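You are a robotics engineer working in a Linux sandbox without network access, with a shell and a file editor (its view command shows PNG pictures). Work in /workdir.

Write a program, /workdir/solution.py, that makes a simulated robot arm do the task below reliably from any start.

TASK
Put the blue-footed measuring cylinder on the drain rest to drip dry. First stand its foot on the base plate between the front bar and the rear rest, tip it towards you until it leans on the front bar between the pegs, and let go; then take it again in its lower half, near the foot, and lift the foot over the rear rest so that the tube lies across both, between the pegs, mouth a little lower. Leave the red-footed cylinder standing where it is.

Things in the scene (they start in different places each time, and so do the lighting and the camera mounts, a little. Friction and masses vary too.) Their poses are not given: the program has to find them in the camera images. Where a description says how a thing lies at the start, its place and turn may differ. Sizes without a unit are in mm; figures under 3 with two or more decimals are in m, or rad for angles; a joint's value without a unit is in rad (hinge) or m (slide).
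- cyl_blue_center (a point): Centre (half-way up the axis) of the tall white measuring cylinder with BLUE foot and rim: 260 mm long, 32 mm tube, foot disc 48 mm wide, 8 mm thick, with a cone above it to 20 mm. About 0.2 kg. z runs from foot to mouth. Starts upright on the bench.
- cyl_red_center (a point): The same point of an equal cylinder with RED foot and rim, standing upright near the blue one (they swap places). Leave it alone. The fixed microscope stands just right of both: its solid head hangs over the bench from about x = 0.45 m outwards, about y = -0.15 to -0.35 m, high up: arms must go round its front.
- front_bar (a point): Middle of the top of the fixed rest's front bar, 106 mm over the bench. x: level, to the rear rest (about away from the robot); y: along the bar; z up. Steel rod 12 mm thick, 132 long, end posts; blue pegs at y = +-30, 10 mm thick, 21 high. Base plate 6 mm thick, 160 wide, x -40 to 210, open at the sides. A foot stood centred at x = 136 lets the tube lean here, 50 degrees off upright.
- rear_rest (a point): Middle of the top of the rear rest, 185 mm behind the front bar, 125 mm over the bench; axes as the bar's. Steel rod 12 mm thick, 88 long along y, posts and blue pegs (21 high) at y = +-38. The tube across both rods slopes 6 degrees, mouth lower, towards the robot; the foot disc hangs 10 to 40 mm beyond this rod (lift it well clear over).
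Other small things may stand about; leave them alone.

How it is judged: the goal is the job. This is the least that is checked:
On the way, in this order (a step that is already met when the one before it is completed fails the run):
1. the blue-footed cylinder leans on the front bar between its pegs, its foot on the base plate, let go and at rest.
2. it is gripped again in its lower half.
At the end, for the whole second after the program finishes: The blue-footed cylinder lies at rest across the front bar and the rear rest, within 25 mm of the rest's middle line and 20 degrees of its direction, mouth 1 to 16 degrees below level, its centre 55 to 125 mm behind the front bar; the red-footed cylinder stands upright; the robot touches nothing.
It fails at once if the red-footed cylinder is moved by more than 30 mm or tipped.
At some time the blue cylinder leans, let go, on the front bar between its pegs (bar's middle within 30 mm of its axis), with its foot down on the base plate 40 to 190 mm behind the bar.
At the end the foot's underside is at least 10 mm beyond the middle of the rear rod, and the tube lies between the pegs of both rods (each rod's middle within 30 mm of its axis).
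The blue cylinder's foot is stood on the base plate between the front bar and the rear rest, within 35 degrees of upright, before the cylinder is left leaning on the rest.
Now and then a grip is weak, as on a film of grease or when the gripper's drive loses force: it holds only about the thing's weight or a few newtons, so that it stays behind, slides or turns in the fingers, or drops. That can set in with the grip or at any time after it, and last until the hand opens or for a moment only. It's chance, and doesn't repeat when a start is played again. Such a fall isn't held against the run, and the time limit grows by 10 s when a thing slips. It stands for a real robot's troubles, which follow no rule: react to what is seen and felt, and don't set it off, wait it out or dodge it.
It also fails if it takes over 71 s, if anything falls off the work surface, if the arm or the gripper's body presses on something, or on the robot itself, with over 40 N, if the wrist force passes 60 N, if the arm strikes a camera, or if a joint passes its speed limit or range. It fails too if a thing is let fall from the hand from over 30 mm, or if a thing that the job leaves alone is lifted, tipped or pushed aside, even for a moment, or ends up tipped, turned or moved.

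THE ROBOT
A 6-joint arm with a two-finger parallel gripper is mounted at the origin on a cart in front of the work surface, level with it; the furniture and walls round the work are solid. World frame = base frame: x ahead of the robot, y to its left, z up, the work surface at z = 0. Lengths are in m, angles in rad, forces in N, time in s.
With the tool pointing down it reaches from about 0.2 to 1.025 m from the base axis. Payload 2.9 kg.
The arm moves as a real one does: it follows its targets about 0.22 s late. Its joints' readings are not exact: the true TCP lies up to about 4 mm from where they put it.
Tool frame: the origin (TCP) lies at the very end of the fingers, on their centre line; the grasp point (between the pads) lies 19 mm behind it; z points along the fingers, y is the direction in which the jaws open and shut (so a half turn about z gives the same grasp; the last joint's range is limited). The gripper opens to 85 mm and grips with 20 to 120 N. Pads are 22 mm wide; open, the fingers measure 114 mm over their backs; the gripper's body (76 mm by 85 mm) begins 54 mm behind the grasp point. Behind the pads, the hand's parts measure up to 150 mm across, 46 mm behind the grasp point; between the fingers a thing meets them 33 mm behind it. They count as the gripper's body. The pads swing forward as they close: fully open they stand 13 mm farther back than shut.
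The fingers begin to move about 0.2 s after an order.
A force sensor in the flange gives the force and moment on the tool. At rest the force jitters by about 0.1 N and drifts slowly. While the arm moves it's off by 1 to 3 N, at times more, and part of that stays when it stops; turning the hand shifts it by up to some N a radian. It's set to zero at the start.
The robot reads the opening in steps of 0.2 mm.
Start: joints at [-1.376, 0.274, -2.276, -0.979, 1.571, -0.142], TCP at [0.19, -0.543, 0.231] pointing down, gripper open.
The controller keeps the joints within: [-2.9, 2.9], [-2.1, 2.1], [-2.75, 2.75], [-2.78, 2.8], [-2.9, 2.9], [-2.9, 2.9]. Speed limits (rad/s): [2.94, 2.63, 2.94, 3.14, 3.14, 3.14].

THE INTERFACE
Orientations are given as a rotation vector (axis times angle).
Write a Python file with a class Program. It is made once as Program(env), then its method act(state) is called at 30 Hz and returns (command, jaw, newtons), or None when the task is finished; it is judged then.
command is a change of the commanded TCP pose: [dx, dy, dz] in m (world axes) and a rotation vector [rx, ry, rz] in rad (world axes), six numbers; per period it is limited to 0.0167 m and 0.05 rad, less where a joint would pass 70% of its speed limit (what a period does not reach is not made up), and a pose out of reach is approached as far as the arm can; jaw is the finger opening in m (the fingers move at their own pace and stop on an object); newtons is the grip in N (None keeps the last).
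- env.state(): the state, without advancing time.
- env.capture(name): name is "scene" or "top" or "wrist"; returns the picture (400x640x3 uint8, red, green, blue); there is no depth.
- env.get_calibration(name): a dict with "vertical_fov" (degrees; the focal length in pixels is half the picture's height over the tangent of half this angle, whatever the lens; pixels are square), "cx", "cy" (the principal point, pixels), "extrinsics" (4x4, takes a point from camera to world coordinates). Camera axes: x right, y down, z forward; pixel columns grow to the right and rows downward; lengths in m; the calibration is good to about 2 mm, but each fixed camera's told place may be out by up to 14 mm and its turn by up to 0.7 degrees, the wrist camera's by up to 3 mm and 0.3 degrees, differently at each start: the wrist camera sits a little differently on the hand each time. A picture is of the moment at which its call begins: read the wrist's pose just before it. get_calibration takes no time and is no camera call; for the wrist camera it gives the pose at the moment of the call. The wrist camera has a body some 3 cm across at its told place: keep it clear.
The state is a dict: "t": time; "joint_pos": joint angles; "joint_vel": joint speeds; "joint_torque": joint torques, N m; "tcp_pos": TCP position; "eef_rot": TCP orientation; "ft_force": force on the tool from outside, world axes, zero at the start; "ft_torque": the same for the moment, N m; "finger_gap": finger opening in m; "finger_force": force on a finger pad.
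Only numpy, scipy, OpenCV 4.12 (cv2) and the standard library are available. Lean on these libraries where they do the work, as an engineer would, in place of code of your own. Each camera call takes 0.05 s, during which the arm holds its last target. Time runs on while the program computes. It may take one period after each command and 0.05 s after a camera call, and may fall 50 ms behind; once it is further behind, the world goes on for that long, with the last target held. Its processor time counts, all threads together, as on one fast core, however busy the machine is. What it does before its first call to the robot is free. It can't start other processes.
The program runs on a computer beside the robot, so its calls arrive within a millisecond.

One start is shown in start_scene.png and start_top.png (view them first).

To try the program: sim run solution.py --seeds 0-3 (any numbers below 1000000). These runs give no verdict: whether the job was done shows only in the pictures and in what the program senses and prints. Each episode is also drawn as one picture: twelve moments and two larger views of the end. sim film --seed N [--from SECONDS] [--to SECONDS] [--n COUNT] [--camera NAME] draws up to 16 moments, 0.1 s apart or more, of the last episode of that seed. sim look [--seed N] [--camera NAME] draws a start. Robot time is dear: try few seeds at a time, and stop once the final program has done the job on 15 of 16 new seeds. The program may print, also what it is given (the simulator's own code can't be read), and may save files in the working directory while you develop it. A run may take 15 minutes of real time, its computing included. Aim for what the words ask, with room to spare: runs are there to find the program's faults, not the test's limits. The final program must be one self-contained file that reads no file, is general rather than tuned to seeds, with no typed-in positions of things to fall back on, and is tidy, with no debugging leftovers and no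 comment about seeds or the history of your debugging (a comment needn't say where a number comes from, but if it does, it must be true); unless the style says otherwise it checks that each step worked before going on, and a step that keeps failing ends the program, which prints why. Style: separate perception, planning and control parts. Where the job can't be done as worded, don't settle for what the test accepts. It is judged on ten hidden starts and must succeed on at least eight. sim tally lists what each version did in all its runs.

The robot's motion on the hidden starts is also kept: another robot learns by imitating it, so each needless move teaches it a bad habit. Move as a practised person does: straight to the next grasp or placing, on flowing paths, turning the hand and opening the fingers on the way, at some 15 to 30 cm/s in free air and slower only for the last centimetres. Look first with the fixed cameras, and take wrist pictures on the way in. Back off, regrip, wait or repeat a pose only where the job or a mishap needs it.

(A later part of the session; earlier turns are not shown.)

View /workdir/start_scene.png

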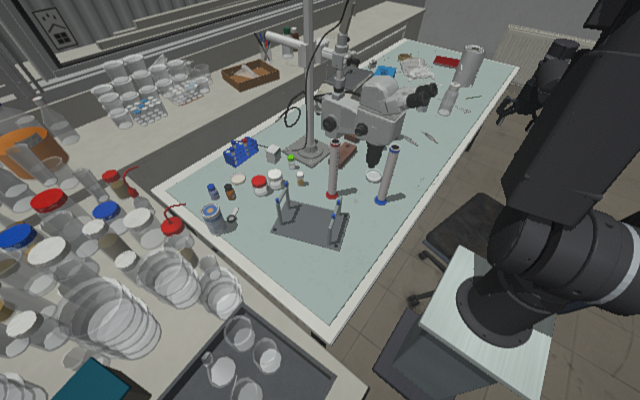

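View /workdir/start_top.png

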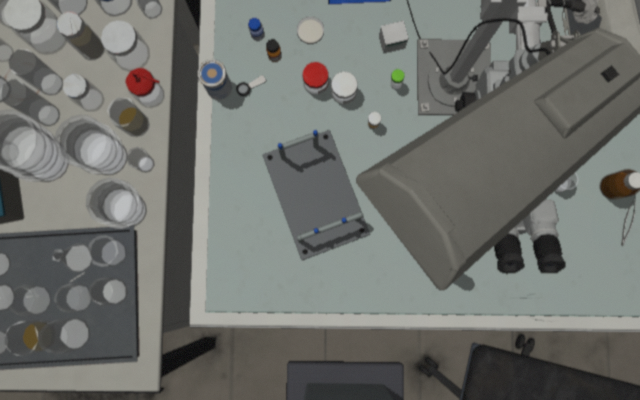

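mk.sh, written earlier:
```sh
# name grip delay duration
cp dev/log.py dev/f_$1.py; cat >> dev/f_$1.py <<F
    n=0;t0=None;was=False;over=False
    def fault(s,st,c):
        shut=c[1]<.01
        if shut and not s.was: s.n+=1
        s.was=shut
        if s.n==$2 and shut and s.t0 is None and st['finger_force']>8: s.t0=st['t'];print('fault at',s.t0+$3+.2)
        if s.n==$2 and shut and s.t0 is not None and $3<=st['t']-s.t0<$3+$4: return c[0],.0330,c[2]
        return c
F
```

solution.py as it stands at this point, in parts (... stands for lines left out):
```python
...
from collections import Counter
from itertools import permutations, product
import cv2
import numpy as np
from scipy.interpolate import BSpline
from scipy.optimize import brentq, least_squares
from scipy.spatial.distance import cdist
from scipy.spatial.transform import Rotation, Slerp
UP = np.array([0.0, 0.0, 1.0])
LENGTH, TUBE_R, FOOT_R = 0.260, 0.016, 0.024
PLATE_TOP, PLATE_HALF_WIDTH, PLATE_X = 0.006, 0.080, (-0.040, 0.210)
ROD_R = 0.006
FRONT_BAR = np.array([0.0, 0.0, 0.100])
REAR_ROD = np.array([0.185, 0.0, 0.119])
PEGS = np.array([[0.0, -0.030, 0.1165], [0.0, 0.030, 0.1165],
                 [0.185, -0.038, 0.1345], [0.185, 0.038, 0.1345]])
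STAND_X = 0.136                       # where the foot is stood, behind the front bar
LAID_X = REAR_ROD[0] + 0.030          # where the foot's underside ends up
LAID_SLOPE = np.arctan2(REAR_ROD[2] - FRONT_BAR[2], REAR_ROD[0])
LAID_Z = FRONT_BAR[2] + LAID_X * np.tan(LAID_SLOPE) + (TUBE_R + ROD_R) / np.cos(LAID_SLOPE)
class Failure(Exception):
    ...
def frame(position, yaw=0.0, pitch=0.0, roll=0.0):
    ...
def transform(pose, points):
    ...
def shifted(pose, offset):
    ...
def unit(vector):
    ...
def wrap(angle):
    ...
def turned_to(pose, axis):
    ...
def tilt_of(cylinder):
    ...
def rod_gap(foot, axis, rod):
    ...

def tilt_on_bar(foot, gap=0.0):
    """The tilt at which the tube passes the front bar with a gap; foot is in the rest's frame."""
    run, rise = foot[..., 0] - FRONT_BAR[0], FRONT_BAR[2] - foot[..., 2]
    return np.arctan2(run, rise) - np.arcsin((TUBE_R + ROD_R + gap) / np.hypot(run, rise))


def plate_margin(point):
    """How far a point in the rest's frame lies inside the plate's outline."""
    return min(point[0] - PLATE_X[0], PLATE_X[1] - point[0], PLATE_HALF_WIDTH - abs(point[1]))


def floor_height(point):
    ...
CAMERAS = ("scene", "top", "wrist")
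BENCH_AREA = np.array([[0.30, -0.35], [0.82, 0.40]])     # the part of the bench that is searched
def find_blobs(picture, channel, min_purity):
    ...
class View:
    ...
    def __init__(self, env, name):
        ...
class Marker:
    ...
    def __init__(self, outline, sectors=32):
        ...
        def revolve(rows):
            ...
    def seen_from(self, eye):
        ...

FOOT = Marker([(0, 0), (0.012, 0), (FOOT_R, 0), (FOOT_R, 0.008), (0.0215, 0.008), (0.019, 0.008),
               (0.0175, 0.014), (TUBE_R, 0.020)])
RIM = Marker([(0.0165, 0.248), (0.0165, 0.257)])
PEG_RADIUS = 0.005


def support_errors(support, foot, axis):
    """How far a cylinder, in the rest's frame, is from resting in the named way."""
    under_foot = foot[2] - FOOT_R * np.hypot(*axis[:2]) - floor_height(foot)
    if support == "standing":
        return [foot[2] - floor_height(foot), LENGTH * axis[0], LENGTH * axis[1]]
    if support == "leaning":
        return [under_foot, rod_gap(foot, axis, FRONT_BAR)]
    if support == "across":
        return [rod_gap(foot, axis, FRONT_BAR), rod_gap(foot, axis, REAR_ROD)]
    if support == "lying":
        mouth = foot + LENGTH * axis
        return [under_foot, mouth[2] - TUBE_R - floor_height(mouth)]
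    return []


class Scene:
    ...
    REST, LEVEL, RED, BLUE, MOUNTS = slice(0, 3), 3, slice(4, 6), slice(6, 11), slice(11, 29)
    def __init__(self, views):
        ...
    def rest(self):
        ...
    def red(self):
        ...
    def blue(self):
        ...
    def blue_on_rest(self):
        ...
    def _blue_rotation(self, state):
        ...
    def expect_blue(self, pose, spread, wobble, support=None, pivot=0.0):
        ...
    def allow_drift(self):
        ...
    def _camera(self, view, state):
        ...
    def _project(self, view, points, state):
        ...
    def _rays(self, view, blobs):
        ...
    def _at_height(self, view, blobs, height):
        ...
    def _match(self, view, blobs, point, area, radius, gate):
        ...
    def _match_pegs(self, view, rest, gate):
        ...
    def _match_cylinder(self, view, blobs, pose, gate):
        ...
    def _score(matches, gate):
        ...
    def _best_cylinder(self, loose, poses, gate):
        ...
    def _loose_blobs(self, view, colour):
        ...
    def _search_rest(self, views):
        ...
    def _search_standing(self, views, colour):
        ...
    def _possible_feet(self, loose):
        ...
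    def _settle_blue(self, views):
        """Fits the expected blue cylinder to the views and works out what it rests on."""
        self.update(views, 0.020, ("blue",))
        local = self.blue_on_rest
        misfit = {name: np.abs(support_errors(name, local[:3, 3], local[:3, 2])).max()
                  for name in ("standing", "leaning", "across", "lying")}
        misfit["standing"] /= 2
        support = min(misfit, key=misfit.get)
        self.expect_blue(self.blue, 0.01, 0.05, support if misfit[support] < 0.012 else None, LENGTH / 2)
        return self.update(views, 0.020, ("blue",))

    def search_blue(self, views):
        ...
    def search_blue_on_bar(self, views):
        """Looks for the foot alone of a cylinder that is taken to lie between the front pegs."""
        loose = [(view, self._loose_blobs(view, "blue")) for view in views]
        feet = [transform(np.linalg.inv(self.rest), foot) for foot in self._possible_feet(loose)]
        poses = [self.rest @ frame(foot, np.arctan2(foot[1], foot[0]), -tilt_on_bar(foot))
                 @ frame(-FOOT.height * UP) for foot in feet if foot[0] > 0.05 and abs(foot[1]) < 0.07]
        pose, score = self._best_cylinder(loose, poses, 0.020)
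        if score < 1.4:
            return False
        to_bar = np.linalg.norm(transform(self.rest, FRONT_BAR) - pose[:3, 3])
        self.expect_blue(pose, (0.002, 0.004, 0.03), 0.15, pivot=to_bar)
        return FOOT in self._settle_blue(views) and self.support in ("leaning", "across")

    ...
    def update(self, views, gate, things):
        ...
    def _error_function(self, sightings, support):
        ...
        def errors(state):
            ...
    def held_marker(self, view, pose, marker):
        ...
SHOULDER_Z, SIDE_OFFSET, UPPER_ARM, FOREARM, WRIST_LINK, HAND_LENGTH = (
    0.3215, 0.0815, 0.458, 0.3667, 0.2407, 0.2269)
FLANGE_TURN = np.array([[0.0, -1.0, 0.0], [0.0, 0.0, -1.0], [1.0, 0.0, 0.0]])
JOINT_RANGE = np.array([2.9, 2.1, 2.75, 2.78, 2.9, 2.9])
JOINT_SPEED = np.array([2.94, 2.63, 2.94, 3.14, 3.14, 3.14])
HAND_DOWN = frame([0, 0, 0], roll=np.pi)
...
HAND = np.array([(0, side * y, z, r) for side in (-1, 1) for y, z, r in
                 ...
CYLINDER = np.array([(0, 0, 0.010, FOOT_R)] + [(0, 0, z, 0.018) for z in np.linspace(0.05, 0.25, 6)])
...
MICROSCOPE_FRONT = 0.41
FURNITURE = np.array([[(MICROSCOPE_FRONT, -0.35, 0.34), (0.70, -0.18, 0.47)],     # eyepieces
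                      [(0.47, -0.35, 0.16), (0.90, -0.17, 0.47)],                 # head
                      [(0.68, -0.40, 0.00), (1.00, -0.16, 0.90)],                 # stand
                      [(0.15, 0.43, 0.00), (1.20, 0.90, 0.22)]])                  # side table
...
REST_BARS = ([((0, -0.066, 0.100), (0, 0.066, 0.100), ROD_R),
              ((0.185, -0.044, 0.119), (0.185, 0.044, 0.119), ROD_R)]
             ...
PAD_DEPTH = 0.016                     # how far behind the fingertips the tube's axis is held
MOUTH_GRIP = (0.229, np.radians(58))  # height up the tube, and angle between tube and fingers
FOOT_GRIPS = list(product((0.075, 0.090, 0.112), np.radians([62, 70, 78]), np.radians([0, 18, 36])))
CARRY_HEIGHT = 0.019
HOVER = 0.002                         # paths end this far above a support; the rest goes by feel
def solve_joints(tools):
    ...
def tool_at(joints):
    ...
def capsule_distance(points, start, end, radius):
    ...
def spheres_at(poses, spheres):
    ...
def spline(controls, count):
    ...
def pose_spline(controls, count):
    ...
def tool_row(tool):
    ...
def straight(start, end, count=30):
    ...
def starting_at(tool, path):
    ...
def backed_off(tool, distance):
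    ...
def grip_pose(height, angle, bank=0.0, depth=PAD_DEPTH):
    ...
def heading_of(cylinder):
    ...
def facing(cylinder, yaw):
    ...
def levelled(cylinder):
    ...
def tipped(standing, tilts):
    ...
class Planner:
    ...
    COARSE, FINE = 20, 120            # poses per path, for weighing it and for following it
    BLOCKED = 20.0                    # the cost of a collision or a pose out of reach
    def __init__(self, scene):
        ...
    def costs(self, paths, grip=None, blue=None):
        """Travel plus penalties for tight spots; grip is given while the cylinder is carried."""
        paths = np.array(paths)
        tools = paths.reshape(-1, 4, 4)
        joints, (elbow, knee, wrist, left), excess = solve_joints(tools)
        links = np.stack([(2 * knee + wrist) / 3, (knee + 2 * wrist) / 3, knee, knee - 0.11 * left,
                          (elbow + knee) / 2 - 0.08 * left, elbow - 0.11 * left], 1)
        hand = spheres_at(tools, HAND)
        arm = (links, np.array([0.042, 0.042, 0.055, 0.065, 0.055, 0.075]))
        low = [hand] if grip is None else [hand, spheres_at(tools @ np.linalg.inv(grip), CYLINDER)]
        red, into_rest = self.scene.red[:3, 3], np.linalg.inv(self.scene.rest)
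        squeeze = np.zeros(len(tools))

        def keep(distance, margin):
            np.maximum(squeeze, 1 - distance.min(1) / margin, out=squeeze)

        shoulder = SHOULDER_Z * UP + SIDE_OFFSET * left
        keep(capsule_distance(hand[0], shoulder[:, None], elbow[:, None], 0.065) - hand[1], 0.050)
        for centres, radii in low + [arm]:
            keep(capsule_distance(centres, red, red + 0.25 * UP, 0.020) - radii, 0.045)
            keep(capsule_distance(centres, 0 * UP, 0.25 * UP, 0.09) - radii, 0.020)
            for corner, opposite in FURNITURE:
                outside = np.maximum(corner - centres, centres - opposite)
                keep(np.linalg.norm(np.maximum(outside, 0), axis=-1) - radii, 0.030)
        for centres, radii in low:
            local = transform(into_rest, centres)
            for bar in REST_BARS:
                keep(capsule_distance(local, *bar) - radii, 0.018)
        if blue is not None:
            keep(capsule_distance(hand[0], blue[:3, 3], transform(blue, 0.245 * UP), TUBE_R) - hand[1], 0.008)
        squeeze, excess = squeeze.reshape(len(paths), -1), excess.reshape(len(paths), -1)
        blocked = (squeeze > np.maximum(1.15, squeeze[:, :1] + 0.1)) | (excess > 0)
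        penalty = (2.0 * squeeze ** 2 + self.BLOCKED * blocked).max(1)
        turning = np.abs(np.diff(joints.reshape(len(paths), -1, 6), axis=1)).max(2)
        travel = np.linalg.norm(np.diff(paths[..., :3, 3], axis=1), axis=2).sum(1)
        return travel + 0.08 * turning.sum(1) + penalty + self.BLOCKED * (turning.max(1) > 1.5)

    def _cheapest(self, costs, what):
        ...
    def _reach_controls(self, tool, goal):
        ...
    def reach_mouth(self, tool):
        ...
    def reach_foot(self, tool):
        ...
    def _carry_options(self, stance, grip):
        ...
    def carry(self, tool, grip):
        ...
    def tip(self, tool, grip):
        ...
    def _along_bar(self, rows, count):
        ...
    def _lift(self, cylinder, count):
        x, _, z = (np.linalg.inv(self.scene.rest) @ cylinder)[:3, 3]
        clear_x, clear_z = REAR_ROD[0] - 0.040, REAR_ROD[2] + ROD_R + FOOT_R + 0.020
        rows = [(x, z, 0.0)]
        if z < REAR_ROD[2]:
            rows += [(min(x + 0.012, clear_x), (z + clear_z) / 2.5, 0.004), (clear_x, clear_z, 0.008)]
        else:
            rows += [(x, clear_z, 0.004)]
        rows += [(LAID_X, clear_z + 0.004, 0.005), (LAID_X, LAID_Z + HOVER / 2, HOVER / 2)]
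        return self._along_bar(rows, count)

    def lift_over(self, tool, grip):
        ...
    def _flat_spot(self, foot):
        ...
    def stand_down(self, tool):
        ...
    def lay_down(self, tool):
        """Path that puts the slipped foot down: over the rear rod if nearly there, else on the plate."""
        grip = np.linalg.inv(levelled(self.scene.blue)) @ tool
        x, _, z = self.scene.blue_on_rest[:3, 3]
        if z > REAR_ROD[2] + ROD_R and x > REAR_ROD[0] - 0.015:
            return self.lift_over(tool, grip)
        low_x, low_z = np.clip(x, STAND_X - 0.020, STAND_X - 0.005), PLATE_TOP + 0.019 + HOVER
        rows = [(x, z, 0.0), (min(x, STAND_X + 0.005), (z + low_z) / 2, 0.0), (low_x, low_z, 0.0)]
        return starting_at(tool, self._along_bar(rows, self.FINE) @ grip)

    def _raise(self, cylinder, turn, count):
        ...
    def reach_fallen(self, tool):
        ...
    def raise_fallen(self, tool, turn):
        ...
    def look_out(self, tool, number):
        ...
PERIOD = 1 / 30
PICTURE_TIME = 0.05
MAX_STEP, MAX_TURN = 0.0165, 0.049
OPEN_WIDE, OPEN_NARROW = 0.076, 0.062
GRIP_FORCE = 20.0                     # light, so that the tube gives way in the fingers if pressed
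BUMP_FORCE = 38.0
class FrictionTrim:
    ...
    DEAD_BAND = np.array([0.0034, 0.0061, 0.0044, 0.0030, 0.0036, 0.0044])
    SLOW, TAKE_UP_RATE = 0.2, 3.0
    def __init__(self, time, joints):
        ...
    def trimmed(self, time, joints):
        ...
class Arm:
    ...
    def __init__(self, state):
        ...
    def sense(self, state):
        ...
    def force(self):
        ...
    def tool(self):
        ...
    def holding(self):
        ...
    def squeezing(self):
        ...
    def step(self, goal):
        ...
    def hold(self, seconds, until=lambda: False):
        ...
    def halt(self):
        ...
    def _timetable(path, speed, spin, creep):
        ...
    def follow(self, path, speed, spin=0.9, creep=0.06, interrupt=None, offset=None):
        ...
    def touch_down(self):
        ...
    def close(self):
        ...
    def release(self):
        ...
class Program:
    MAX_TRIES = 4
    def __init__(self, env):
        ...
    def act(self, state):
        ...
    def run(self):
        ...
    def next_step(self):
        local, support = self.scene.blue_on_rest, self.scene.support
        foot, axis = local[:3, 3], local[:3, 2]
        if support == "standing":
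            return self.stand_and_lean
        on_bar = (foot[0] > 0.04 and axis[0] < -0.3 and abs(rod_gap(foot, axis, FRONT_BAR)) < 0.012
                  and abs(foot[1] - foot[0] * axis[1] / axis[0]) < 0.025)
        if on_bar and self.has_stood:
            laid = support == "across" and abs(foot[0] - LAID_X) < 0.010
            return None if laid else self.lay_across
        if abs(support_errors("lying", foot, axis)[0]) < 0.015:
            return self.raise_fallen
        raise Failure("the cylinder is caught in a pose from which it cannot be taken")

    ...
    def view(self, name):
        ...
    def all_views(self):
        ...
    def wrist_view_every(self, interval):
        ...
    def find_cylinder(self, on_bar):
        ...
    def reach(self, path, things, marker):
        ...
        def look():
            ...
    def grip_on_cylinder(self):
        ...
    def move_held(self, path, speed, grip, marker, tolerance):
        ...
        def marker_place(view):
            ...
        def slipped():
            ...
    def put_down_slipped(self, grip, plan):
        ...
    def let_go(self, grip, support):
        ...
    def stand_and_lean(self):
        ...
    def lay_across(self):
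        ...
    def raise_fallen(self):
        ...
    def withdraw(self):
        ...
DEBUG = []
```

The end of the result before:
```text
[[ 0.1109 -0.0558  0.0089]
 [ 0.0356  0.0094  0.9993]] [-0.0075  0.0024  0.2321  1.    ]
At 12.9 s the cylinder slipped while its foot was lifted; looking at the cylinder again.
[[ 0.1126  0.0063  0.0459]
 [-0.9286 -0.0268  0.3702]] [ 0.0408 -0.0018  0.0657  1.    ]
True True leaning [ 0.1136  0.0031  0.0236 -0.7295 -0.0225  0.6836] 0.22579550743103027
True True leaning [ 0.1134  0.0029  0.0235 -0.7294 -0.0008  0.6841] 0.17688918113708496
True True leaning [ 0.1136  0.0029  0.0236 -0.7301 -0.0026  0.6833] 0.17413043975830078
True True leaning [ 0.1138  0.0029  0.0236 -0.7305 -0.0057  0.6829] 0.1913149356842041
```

```bash
cd /workdir; bash dev/mk.sh e 1 3.5 99; bash dev/mk.sh f 2 1.55 99; bash dev/mk.sh g 1 0.8 99; sed -i 's/,.0330,/,.07,/' dev/f_g.py; bash dev/mk.sh h 2 1.3 0.08
for a in c:10 d:11 e:12 f:13 g:14 h:15; do (sim run dev/f_${a%:*}.py --seeds ${a#*:} | cut -c1-170 | grep -v "run$") ; done
```

```text
seed 10: ran (20.02 s, 0.05 s of it while the program computed)
  peaks (forces smoothed over 0.04 s; joint_speed as a share of its limit): {'wrist_N': 25.55, 'joint_speed': 0.46}
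  printed:
    ID 4669
    fault at 6.116700000000001
    At 7.3 s the cylinder slipped while it was carried; looking at the cylinder again.
    end 18.5667 across [0.2195 0.0019 0.1448] [-0.9946 -0.0129 -0.1028] [[0.0, -0.1], [-0.0, -0.0], [-0.0, -0.1], [-0.1, -0.0], [0.0, 0.0], [0.0, 0.0], [-0.0, -0.1], [-0.
seed 10 drawn, picture: /workdir/pics/film_24_10.png
seed 11: ran (21.16 s, 0.28 s of it while the program computed)
  peaks (forces smoothed over 0.04 s; joint_speed as a share of its limit): {'wrist_N': 16.8, 'joint_speed': 0.46}
  printed:
    ID 5831
    fault at 12.566699999999999
    At 13.2 s the cylinder slipped while its foot was lifted; looking at the cylinder again.
    end 19.7083 across [ 0.2166 -0.0009  0.1445] [-0.9947  0.0001 -0.103 ] [[0.0, -0.1], [0.0, -0.0], [0.0, -0.1], [0.0, -0.0], [0.0, -0.1], [0.1, -0.1], [0.0, 0.1], [0.0
seed 11 drawn, picture: /workdir/pics/film_25_11.png
seed 12: ran (16.4 s)
  peaks (forces smoothed over 0.04 s; joint_speed as a share of its limit): {'wrist_N': 25.4, 'joint_speed': 0.47}
  printed:
    ID 5607
    fault at 8.5833
    end 14.95 across [0.2162 0.0029 0.1444] [-0.9947  0.0021 -0.1027] [[-0.0, -0.1], [0.0, -0.1], [0.2, -0.1], [0.1, -0.1], [0.2, -0.1], [0.0, 0.1], [0.1, -0.1], [0.1, -0
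seed 12 drawn, picture: /workdir/pics/film_26_12.png
seed 13: ran (19.3 s, 0.52 s of it while the program computed)
  peaks (forces smoothed over 0.04 s; joint_speed as a share of its limit): {'wrist_N': 30.09, 'joint_speed': 0.46}
  printed:
    ID 3611
    fault at 13.7
    At 14.2 s the cylinder slipped while its foot was lifted; looking at the cylinder again.
    Giving up: the cylinder is caught in a pose from which it cannot be taken.
    end 17.7667 None [ 0.1791 -0.0087  0.104 ] [-0.9984 -0.057   0.0053] [[-0.0, -0.0], [0.0, -0.1], [0.0, -0.1], [-0.1, -0.2], [-0.1, -0.2], [-0.0, -0.1], [-0.1, -0.2], 
seed 13 drawn, picture: /workdir/pics/film_27_13.png
seed 14: ran (27.9 s, 0.32 s of it while the program computed)
  peaks (forces smoothed over 0.04 s; joint_speed as a share of its limit): {'wrist_N': 23.73, 'joint_speed': 0.47}
  printed:
    ID 0405
    fault at 7.15
    At 7.5 s the cylinder slipped while it was carried; looking at the cylinder again.
    end 26.45 across [0.217  0.0019 0.1445] [-0.9947 -0.0088 -0.1026] [[-0.0, -0.0], [0.0, -0.0], [0.0, -0.0], [0.0, 0.1], [0.0, 0.0], [-0.1, 0.0], [-0.1, 0.0], [-0.0, -0
seed 14 drawn, picture: /workdir/pics/film_28_14.png
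seed 15: ran (22.31 s, 0.28 s of it while the program computed)
  peaks (forces smoothed over 0.04 s; joint_speed as a share of its limit): {'wrist_N': 20.34, 'joint_speed': 0.46}
  printed:
    ID 4982
    fault at 13.0
    At 15.3 s the cylinder slipped while its foot was lifted; looking at the cylinder again.
    end 20.8583 across [0.2139 0.0011 0.1442] [-0.9947 -0.0013 -0.1026] [[0.0, -0.0], [-0.0, -0.0], [0.0, -0.1], [0.0, -0.1], [0.0, -0.1], [-0.1, 0.1], [-0.1, -0.2], [-0.
seed 15 drawn, picture: /workdir/pics/film_29_15.png
```

```bash
cd /workdir; python3 -c "
from dev.u import *
P=[p for p in load('3611')[1] if p[1]>13.1]
P=P[:9]+P[-3:]
L=[]
for n,t,c,im in P:
    if n!='wrist':
        u,v=pj(c,[.56,.2,.12]).astype(int);im=cv2.resize(im[max(v-62,0):v+63,u-100:u+100],(640,400),interpolation=cv2.INTER_CUBIC)
    im=im.copy();cv2.putText(im,'%.1f'%t,(3,25),0,.8,(255,255,0),2);L.append(im)
sv('d/a.png',grid(L,3));trace('3611',13.4,14.6,2)"
```

View /workdir/d/a.png

View /workdir/pics/film_28_14.png

```text
13.42 [577.9 236.8 119. ] [24.8 11.2 21. ] F [-0.6 -1.9 -3.7] M [0.07 0.52 0.01] 31.2 23.0
13.53 [585.  240.1 124.5] [26.1 11.7 17.4] F [ 0.5 -2.1 -3.2] M [-0.    0.59  0.03] 31.2 23.0
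13.60 [590.2 242.4 127.7] [29.  13.1 14.9] F [-1.  -2.8 -4.6] M [-0.    0.67  0.06] 31.2 23.0
13.67 [597.6 245.1 132.4] [28.5 13.5  9.9] F [ 1.3 -1.8 -3.2] M [0.   0.6  0.05] 31.2 23.0
13.73 [605.4 248.3 136.6] [23.5 11.6  5.3] F [-0.2 -0.  -1.3] M [0.1  0.66 0.15] 32.7 0.7
13.80 [613.1 252.  137.9] [15.9  8.   3.9] F [ 0.2 -2.2 -0.7] M [-0.15  0.52 -0.09] 32.9 0.6
13.87 [619.8 255.3 140.1] [9.2 4.6 1.8] F [ 0.6 -1.4 -0.6] M [-0.01  0.46  0.06] 32.9 0.1
13.93 [624.4 257.7 142.4] [ 4.6  2.2 -0.5] F [ 0.3 -2.4 -0.6] M [-0.04  0.43  0.03] 32.9 0.0
14.00 [627.  259.2 144. ] [ 2.   0.8 -2.1] F [ 0.6 -1.8 -0.6] M [-0.03  0.43  0.04] 32.9 0.0
14.22 [629.1 260.9 144.4] [-0.1 -1.  -2.5] F [ 0.5 -2.4 -1.2] M [-0.05  0.45  0.05] 32.9 0.0
14.28 [629.3 261.2 144.4] [-0.4 -1.2 -2.5] F [ 0.5 -2.2 -1. ] M [-0.04  0.45  0.06] 32.9 0.0
14.35 [629.4 261.2 144.4] [-0.5 -1.3 -2.6] F [ 0.5 -2.4 -1.1] M [-0.05  0.44  0.05] 32.9 0.0
14.42 [629.4 261.2 144.4] [-0.5 -1.3 -2.5] F [ 0.7 -2.7 -1.2] M [-0.04  0.44  0.05] 36.5 0.0
14.48 [629.4 261.2 144.4] [-0.5 -1.3 -2.5] F [ 0.6 -2.4 -1.2] M [-0.03  0.43  0.05] 46.3 0.0
14.55 [629.4 261.2 144.4] [-0.5 -1.3 -2.5] F [ 0.8 -2.3 -1.4] M [-0.03  0.44  0.06] 56.1 0.0
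```

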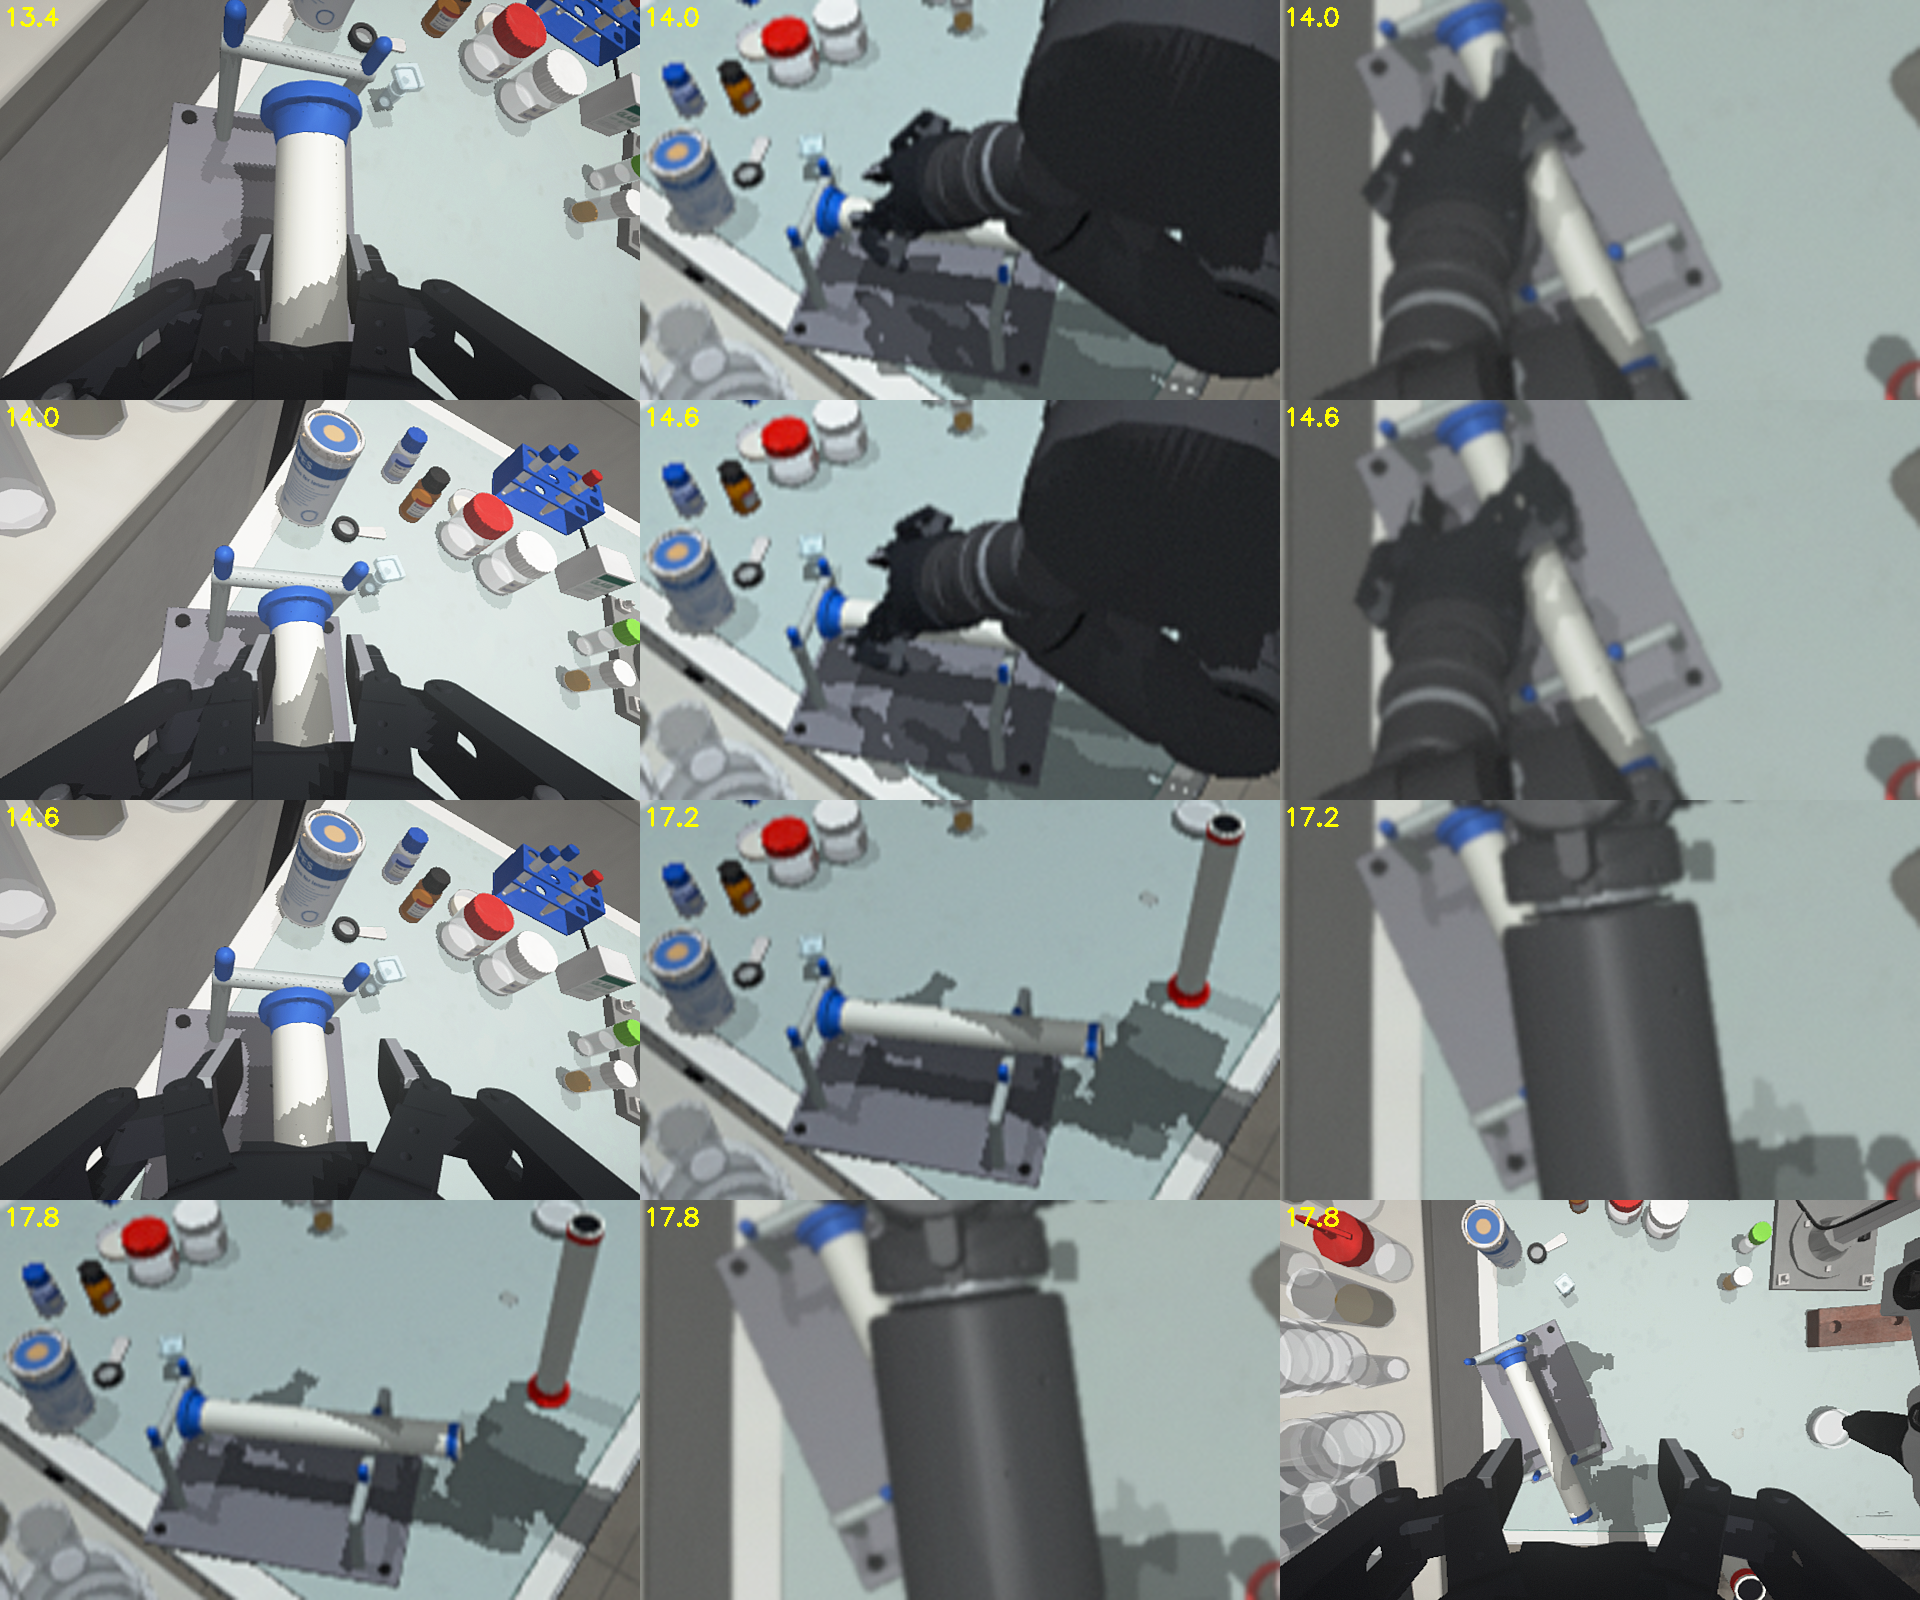

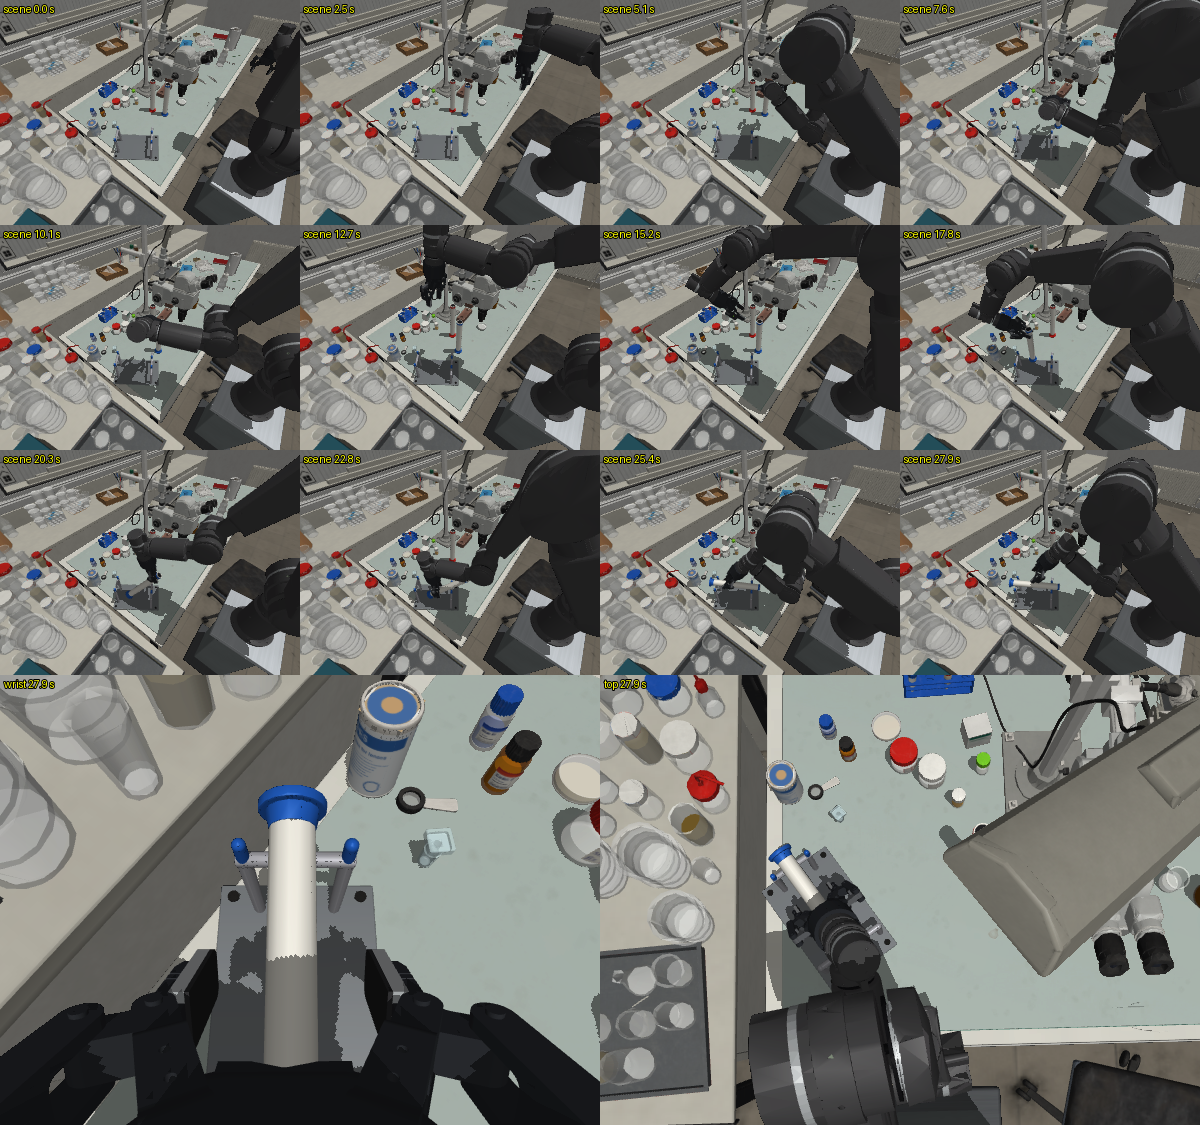

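```bash
cd /workdir; python3 - <<'E'
s=open('solution.py').read()
def rep(a,b):
    global s
    assert s.count(a)==1,a
    s=s.replace(a,b)
def between(a,b,new):
    global s
    i=s.index(a);j=s.index(b,i) if b else len(s);s=s[:i]+new+s[j:]
rep('''    if support == "lying":''','''    if support == "propped":          # on the front bar, with the foot caught on the rear rest
        return [rod_gap(foot, axis, FRONT_BAR)]
    if support == "lying":''')
between("        local = self.blue_on_rest\n        misfit","        return self.update(views, 0.020",'''        foot, axis = self.blue_on_rest[:3, [3, 2]].T
        limits = {"standing": 0.024, "lying": 0.012}
        if between_front_pegs(foot, axis):
            limits.update(leaning=0.012, across=0.012)
        misfit = {name: np.abs(support_errors(name, foot, axis)).max() / limit for name, limit in limits.items()}
        if between_front_pegs(foot, axis) and foot[0] > REAR_ROD[0] - 0.020:
            misfit["propped"] = 0.7 + abs(rod_gap(foot, axis, FRONT_BAR)) / 0.08
        support = min(misfit, key=misfit.get)
        self.expect_blue(self.blue, 0.01, 0.1, support if misfit[support] < 1 else None, FOOT.height)
''')
rep('self.support in ("leaning", "across")','self.support in ON_BAR')
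rep('''def support_errors(''','''ON_BAR = ("leaning", "propped", "across")


def support_errors(''')
rep('''def plate_margin''','''def between_front_pegs(foot, axis):
    """Whether, seen from above, the tube runs from a foot behind the bar out between its pegs."""
    return foot[0] > 0.04 and axis[0] < -0.3 and abs(foot[1] - foot[0] * axis[1] / axis[0]) < 0.025


def plate_margin''')
between("        local, support = self.scene.blue_on_rest","            laid =",'''        foot, axis = self.scene.blue_on_rest[:3, [3, 2]].T
        support = self.scene.support
        if support == "standing":
            return self.stand_and_lean
        if support in ON_BAR and self.has_stood:
''')
rep('''        if z < REAR_ROD[2]:
            rows += [(min(x + 0.012, clear_x), (z + clear_z) / 2.5, 0.004), (clear_x, clear_z, 0.008)]''','''        if x < REAR_ROD[0] and z < clear_z - 0.020:
            rows += [(min(x + 0.012, clear_x), 0.65 * z + 0.35 * clear_z, 0.004), (clear_x, clear_z, 0.008)]''')
rep('''        for centres, radii in low + [arm]:
''','''        keep(links[..., 2] - arm[1], 0.040)
        for centres, radii in low + [arm]:
''')
rep("if z > REAR_ROD[2] + ROD_R and x > REAR_ROD[0] - 0.015:","if z > REAR_ROD[2] + ROD_R + FOOT_R / 2 and x > REAR_ROD[0] - 0.010:")
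open('solution.py','w').write(s)
E
bash dev/mk.sh f 2 1.55 99; bash dev/mk.sh t 1 0.3 99; sed -i 's/,.0330,/,.05,/' dev/f_t.py; cat >> dev/f_t.py <<'E'
    _act=act
    def act(s,st):
        if s.t0 is not None and s.n==1 and st['t']-s.t0<1.25:
            st=dict(st,finger_gap=.0314,finger_force=22.);s.p.last_picture=st['t']
        return s._act(st)
E
for a in f:13 t:5 t:2; do (sim run dev/f_${a%:*}.py --seeds ${a#*:} | cut -c1-170 | grep -v "run$") ; done
```

```text
seed 13: ran (26.63 s, 0.28 s of it while the program computed)
  peaks (forces smoothed over 0.04 s; joint_speed as a share of its limit): {'wrist_N': 43.03, 'joint_speed': 0.46}
  printed:
    ID 3611
    fault at 13.7
    At 16.1 s the cylinder slipped while its foot was lifted; looking at the cylinder again.
    end 25.1833 across [0.215  0.0015 0.1444] [-0.9946  0.0071 -0.1034] [[-0.0, -0.0], [0.0, -0.1], [0.0, -0.1], [-0.1, -0.2], [-0.1, -0.2], [-0.0, -0.1], [-0.1, -0.2], [
seed 13 drawn, picture: /workdir/pics/film_30_13.png
seed 5: ran (22.38 s, 0.18 s of it while the program computed)
  peaks (forces smoothed over 0.04 s; joint_speed as a share of its limit): {'wrist_N': 20.27, 'joint_speed': 0.46}
  printed:
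    ID 4584
    fault at 5.1833
    At 6.2 s the cylinder slipped while it was carried; looking at the cylinder again.
    end 20.9333 across [0.2162 0.0003 0.1445] [-0.9947 -0.0016 -0.1029] [[-0.0, -0.1], [-0.0, -0.0], [-0.0, -0.0], [0.2, -0.1], [0.1, -0.1], [-0.0, -0.1], [0.0, -0.2], [-
seed 5 drawn, picture: /workdir/pics/film_31_5.png
seed 2: ran (25.88 s, 0.15 s of it while the program computed)
  peaks (forces smoothed over 0.04 s; joint_speed as a share of its limit): {'wrist_N': 26.4, 'joint_speed': 0.46}
  printed:
    ID 5095
    fault at 5.2
    At 6.2 s the cylinder slipped while it was carried; looking at the cylinder again.
    end 24.4333 across [0.2172 0.0022 0.1447] [-0.9946 -0.0051 -0.1034] [[-0.1, -0.1], [-0.1, -0.1], [-0.1, -0.2], [-0.1, -0.2], [-0.3, -0.1], [-0.2, -0.1], [-0.1, 0.1], 
seed 2 drawn, picture: /workdir/pics/film_32_2.png
```

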